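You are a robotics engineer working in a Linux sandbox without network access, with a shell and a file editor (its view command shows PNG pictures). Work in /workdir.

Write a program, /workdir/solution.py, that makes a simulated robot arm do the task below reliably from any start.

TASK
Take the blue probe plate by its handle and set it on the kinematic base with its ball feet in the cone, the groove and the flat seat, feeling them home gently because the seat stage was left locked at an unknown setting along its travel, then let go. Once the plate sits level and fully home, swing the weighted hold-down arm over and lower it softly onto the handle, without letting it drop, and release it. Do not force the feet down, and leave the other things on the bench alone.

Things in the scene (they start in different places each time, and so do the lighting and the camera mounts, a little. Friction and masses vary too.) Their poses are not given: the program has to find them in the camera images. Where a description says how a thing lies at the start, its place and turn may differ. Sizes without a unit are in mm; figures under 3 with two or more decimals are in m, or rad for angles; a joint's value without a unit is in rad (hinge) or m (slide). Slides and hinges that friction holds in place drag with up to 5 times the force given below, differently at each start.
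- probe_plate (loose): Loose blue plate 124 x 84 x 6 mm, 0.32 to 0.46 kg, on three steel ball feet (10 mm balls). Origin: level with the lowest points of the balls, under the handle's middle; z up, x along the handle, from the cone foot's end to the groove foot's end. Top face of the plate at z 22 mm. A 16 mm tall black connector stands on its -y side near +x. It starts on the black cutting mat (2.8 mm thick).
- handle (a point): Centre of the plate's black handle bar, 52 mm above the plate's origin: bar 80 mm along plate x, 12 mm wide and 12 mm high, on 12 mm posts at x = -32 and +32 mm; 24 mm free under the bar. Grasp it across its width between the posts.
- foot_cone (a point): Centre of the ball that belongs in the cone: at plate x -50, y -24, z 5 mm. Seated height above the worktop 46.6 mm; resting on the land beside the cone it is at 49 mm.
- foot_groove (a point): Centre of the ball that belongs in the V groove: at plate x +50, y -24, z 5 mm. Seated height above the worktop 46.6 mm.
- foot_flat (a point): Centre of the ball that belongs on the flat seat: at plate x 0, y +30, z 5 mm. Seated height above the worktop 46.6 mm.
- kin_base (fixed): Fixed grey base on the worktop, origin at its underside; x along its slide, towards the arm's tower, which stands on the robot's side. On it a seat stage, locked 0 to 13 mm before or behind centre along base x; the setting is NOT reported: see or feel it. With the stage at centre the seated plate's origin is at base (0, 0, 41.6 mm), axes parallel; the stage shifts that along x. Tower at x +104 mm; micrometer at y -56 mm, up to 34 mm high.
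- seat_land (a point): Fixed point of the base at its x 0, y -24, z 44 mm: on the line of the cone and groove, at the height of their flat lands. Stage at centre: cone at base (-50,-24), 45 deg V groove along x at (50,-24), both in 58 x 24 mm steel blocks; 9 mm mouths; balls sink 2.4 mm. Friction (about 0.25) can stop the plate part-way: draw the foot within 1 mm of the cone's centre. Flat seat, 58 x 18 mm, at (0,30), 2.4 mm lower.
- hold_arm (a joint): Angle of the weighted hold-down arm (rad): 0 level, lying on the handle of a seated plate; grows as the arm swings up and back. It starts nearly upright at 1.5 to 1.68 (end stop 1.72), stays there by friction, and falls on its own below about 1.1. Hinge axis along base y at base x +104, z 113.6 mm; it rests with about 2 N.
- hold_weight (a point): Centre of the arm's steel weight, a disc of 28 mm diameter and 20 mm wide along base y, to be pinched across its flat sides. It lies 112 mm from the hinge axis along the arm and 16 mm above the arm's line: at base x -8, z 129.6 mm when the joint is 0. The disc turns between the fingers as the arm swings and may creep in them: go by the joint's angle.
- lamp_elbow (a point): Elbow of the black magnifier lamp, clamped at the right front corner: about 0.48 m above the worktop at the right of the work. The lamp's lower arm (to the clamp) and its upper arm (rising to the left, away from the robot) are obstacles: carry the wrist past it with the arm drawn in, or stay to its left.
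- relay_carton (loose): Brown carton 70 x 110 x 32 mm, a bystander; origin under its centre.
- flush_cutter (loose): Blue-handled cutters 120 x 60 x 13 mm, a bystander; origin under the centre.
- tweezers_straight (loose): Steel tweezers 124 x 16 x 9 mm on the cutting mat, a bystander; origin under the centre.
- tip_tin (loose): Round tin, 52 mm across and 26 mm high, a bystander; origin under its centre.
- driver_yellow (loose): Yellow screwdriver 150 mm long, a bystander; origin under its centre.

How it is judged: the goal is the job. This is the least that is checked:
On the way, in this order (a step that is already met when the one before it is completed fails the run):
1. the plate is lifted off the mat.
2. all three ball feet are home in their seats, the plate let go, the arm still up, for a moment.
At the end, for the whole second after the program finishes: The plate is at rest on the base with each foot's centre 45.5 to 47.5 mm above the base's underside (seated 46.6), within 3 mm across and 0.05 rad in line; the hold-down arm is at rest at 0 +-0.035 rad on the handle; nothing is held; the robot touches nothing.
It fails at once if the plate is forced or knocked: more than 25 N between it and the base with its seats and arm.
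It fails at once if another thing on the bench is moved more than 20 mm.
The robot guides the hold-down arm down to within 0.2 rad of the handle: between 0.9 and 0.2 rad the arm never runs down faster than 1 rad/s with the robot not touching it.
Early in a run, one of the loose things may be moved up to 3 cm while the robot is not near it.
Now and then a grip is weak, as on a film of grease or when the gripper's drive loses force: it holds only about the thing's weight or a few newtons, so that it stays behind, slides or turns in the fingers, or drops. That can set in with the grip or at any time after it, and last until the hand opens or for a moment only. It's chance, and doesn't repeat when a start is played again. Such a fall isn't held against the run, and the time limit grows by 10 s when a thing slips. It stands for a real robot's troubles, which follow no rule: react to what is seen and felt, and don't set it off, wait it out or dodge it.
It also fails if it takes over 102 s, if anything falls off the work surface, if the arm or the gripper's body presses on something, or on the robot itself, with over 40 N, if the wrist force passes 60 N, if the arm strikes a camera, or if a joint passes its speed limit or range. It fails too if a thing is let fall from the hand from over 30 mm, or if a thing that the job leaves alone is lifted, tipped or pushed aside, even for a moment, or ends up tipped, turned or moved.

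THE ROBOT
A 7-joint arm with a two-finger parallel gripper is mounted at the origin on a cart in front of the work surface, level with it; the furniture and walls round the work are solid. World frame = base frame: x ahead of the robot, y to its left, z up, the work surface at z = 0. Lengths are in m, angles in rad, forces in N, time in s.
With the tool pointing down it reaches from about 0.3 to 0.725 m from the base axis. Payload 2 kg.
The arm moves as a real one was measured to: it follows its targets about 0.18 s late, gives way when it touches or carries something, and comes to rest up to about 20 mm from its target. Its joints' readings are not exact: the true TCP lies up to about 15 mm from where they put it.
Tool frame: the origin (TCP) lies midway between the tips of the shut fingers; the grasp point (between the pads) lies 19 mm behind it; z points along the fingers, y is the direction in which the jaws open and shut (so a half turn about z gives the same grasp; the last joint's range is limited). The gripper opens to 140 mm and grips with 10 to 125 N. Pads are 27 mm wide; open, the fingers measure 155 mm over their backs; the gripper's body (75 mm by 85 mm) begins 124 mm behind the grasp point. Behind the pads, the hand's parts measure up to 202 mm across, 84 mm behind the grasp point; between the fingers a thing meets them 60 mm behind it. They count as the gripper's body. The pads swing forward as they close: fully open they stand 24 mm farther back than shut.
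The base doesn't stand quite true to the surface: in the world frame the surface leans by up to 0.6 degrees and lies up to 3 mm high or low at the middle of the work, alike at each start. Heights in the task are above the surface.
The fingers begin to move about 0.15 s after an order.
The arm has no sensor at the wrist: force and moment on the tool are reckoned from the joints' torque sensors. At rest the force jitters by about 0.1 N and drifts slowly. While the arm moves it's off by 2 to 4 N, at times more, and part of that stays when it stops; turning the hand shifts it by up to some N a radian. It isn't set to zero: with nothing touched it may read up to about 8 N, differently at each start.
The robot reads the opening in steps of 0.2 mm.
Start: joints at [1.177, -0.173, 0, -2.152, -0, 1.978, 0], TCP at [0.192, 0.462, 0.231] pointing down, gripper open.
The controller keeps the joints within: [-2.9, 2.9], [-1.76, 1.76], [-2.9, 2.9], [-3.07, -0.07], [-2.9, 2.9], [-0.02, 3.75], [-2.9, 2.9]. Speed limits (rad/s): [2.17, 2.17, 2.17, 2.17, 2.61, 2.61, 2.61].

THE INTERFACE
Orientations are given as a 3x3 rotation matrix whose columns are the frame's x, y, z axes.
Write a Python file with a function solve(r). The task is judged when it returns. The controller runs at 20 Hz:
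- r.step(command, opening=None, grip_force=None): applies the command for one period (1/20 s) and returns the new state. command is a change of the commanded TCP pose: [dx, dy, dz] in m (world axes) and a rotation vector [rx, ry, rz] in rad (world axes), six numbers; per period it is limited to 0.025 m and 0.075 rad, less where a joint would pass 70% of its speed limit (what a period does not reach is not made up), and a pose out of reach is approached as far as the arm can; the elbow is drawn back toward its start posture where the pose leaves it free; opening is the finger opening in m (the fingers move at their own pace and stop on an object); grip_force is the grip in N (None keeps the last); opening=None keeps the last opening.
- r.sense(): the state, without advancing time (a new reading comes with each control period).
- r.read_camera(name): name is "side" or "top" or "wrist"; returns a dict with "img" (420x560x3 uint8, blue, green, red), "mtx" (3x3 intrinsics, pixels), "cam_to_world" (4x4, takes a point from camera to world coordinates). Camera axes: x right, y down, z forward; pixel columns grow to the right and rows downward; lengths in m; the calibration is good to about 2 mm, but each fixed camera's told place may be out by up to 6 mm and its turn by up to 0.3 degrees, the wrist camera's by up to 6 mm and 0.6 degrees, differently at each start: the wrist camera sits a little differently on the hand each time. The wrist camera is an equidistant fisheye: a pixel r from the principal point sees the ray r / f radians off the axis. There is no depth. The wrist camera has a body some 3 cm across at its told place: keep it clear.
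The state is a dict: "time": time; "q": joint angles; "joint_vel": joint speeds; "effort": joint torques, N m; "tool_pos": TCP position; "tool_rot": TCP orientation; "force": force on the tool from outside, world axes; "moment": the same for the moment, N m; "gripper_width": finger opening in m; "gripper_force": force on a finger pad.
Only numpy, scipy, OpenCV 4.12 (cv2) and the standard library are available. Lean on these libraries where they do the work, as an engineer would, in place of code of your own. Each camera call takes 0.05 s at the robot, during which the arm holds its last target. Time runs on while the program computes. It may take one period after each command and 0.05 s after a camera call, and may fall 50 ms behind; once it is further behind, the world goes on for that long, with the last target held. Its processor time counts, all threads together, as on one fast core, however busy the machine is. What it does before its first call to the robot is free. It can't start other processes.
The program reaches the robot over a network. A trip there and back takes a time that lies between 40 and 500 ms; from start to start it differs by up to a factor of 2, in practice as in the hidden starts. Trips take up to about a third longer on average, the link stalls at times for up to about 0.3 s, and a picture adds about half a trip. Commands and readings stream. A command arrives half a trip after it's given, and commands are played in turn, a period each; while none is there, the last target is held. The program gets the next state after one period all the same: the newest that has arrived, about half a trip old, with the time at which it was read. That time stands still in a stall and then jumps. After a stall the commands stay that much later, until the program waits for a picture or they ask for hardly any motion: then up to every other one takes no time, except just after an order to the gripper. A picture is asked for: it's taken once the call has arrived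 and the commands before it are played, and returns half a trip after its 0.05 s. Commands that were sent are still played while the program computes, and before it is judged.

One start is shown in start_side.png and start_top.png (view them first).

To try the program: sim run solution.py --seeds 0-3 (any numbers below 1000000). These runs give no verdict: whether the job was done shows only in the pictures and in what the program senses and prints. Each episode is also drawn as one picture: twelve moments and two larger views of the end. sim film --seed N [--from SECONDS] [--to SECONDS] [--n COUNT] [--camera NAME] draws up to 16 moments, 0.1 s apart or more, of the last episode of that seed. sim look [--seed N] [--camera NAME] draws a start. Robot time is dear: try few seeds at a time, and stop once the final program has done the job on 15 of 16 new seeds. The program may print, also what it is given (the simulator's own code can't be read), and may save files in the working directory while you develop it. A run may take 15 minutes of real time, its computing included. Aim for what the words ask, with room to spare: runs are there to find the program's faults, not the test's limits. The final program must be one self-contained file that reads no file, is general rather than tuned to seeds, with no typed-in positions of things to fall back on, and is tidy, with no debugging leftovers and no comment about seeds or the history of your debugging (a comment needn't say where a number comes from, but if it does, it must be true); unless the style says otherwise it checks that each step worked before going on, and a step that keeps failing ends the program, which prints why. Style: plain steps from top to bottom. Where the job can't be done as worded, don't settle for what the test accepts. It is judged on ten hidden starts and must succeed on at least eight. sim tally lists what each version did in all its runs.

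View /workdir/start_side.png

View /workdir/start_top.png

```bash
cd /workdir; ls -la; sim --help; nproc; python3 -c "import cv2,scipy,numpy;print(cv2.__version__,scipy.__version__,numpy.__version__)"
```

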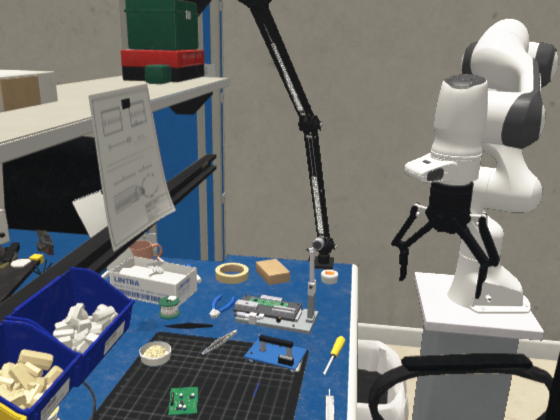

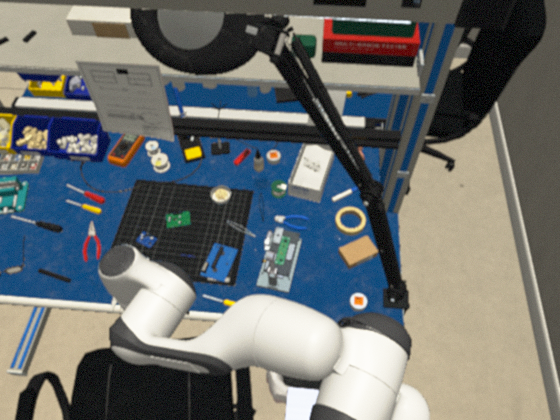

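```text
total 728
drwxr-xr-x  3 agent agent   4096 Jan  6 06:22 .
drwxr-xr-x 23 root  root    4096 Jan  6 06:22 ..
drwxr-xr-x  2 agent agent   4096 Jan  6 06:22 pics
-rw-r--r--  1 agent agent 302888 Jan  1  1970 start_side.png
-rw-r--r--  1 agent agent 426376 Jan  1  1970 start_top.png
usage: sim [-h] {run,look,film,tally} ...

positional arguments:
  {run,look,film,tally}

options:
  -h, --help            show this help message and exit
4
4.12.0 1.16.1 2.3.5
```

```bash
cd /workdir; for c in run look film tally; do sim $c --help; done; ls pics; sim look --seed 0 --camera wrist; sim look --seed 1; sim look --seed 2
```

```text
usage: sim run [-h] [--seeds SEEDS] [--film] program

positional arguments:
  program

options:
  -h, --help     show this help message and exit
  --seeds SEEDS
  --film
usage: sim look [-h] [--seed SEED] [--camera CAMERA]

options:
  -h, --help       show this help message and exit
  --seed SEED
  --camera CAMERA
usage: sim film [-h] [--seed SEED] [--from START] [--to STOP] [--n N]
                [--camera CAMERA]

options:
  -h, --help       show this help message and exit
  --seed SEED
  --from START
  --to STOP
  --n N
  --camera CAMERA
usage: sim tally [-h] [program]

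positional arguments:
  program

options:
  -h, --help  show this help message and exit
picture: /workdir/pics/look_1.png
picture: /workdir/pics/look_2.png
picture: /workdir/pics/look_3.png
```

View /workdir/pics/look_1.png

View /workdir/pics/look_2.png

View /workdir/pics/look_3.png

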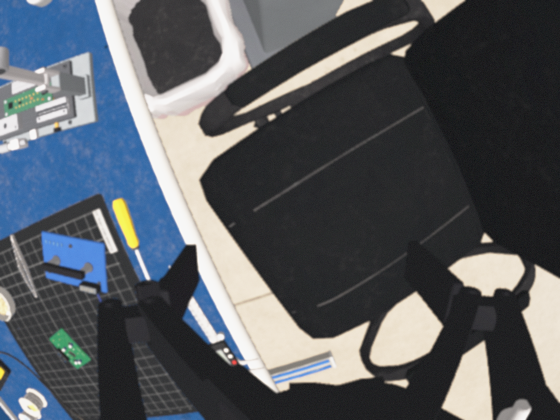

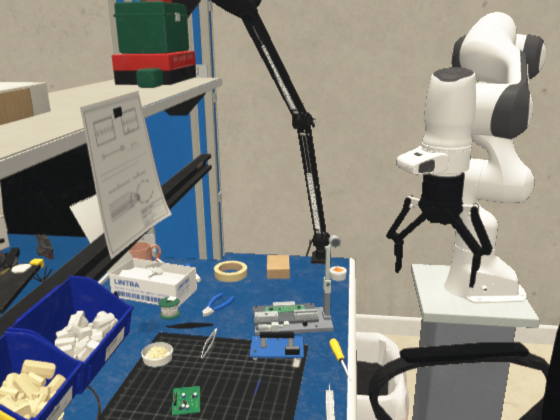

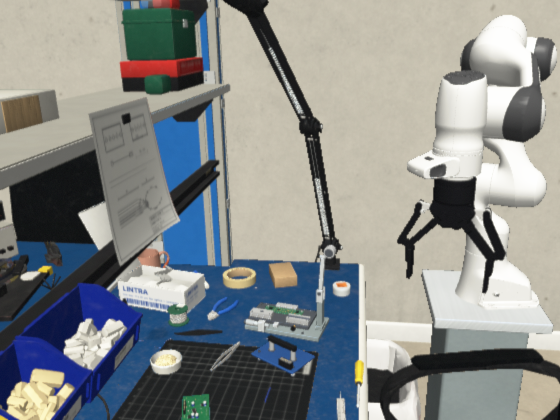

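```bash
cd /workdir; mkdir -p d; cat > e0.py <<'E'
import numpy as np, pickle, time, os
def solve(r):
    np.set_printoptions(precision=4,suppress=True)
    s=r.sense(); print(s)
    out={'s':s}
    for n in ('top','side','wrist'):
        c=r.read_camera(n); out[n]=c; print(n,c['mtx'],c['cam_to_world'],c.keys(), r.sense()['time'])
    T=np.eye(4);T[:3,:3]=s['tool_rot'];T[:3,3]=s['tool_pos']
    print(np.linalg.inv(T)@out['wrist']['cam_to_world'])
    pickle.dump(out,open('/workdir/d/e0_%d.pkl'%len(os.listdir('/workdir/d')),'wb'))
E
sim run e0.py --seeds 0-1; ls d
```

```text
seed 0: ran (1.91 s)
  peaks (forces smoothed over 0.04 s; joint_speed as a share of its limit): {'wrist_N': 0.03, 'joint_speed': 0.0}
  printed:
    {'time': 0.0, 'q': array([ 1.177 , -0.1689,  0.    , -2.1508, -0.    ,  1.9784,  0.    ]), 'joint_vel': array([-0.0016, -0.0008, -0.0012,  0.0001,  0.0006,  0.002 ,  0.0005]), 'effort': array([  0.5003, -27.8063,   0.2959,  24.9046,   0.9256,   2.2088,
            -0.1466]), 'tool_pos': array([0.1918, 0.4617, 0.2294]), 'tool_rot': array([[ 0.3837,  0.9235, -0.0013],
           [ 0.9235, -0.3837, -0.0032],
           [-0.0035,  0.    , -1.    ]]), 'force': array([ 1.8233,  2.1874, -3.5799]), 'moment': array([ 0.2789, -0.4588, -0.1402]), 'gripper_force': 0.0, 'gripper_width': 0.14}
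    top [[473.67     0.     283.408 ]
     [  0.     473.67   214.9452]
     [  0.       0.       1.    ]] [[ 0.1098 -0.8272  0.5512 -0.1652]
     [-0.9939 -0.0963  0.0534  0.149 ]
     [ 0.0089 -0.5537 -0.8327  1.3732]
     [ 0.      0.      0.      1.    ]] dict_keys(['img', 'mtx', 'cam_to_world']) 0.1417
    side [[524.852    0.     279.4844]
     [  0.     524.852  216.7268]
     [  0.       0.       1.    ]] [[-0.9893 -0.0369  0.141   0.3518]
     [-0.1455  0.3079 -0.9402  1.4479]
     [-0.0087 -0.9507 -0.3099  0.6909]
     [ 0.      0.      0.      1.    ]] dict_keys(['img', 'mtx', 'cam_to_world']) 0.3667
    wrist [[332.5819   0.     276.4691]
     [  0.     332.5819 208.622 ]
     [  0.       0.       1.    ]] [[-0.9233  0.3723  0.094   0.1756]
     [ 0.384   0.8949  0.2275  0.3778]
     [ 0.0005  0.2461 -0.9692  0.4534]
     [ 0.      0.      0.      1.    ]] dict_keys(['img', 'mtx', 'cam_to_world']) 0.5583
    [[ 0.0003  0.9684  0.2495 -0.0845]
     [-1.      0.0005 -0.0004  0.0172]
     [-0.0005 -0.2495  0.9684 -0.2237]
     [ 0.      0.      0.      1.    ]]
seed 1: ran (1.89 s)
  peaks (forces smoothed over 0.04 s; joint_speed as a share of its limit): {'wrist_N': 0.03, 'joint_speed': 0.0}
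  printed:
    {'time': 0.0, 'q': array([ 1.177 , -0.1689,  0.    , -2.1508,  0.    ,  1.9784, -0.    ]), 'joint_vel': array([-0.0014, -0.0003,  0.0016,  0.0014,  0.0008,  0.0008,  0.0009]), 'effort': array([  0.6572, -26.2816,   0.5151,  25.2969,   0.6787,   3.1676,
            -0.1595]), 'tool_pos': array([0.1918, 0.4617, 0.2294]), 'tool_rot': array([[ 0.3837,  0.9235, -0.0013],
           [ 0.9235, -0.3837, -0.0032],
           [-0.0035, -0.    , -1.    ]]), 'force': array([-0.0381, -3.0243, -0.9485]), 'moment': array([-0.1406,  0.0376, -0.1457]), 'gripper_force': 0.0, 'gripper_width': 0.14}
    top [[473.67     0.     283.408 ]
     [  0.     473.67   214.9452]
     [  0.       0.       1.    ]] [[ 0.0806 -0.8423  0.5329 -0.1654]
     [-0.9967 -0.0637  0.0501  0.1383]
     [-0.0082 -0.5352 -0.8447  1.3688]
     [ 0.      0.      0.      1.    ]] dict_keys(['img', 'mtx', 'cam_to_world']) 0.1333
    side [[524.852    0.     279.4844]
     [  0.     524.852  216.7268]
     [  0.       0.       1.    ]] [[-0.9916 -0.0396  0.1228  0.3694]
     [-0.129   0.3271 -0.9361  1.4531]
     [-0.0031 -0.9442 -0.3295  0.714 ]
     [ 0.      0.      0.      1.    ]] dict_keys(['img', 'mtx', 'cam_to_world']) 0.35
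    wrist [[332.5819   0.     276.4691]
     [  0.     332.5819 208.622 ]
     [  0.       0.       1.    ]] [[-0.9233  0.3723  0.094   0.1756]
     [ 0.384   0.8949  0.2275  0.3778]
     [ 0.0005  0.2461 -0.9692  0.4534]
     [ 0.      0.      0.      1.    ]] dict_keys(['img', 'mtx', 'cam_to_world']) 0.55
    [[ 0.0003  0.9684  0.2495 -0.0845]
     [-1.      0.0005 -0.0004  0.0172]
     [-0.0005 -0.2495  0.9684 -0.2237]
     [ 0.      0.      0.      1.    ]]
2 run
e0_0.pkl
e0_1.pkl
```

```bash
cd /workdir; cat > u.py <<'E'
import numpy as np, cv2, pickle
np.set_printoptions(precision=4,suppress=True,linewidth=160)
def proj(c,P,fish):
    T=c['cam_to_world'];K=c['mtx'];p=(np.asarray(P)-T[:3,3])@T[:3,:3]
    if fish:
        r=np.hypot(p[...,0],p[...,1]);s=np.arctan2(r,p[...,2])/np.maximum(r,1e-9)
    else: s=1/p[...,2]
    return np.stack([K[0,0]*p[...,0]*s+K[0,2],K[1,1]*p[...,1]*s+K[1,2]],-1)
def ortho(c,fish,z,x0,x1,y0,y1,res):
    X,Y=np.meshgrid(np.arange(x1,x0,-res),np.arange(y1,y0,-res),indexing='ij')
    uv=proj(c,np.stack([X,Y,X*0+z],-1),fish).astype(np.float32)
    return cv2.remap(c['img'],uv[...,0],uv[...,1],cv2.INTER_CUBIC)
E
python3 -c "
from u import *
ims=[]
for i in (0,1):
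    o=pickle.load(open(f'd/e0_{i}.pkl','rb'))
    ims.append(np.hstack([ortho(o[n],n=='wrist',0.025,0.3,0.8,-0.2,0.45,0.001) for n in ('top','side','wrist')]))
cv2.imwrite('pics/a.png',np.vstack(ims))
"
```

View /workdir/pics/a.png

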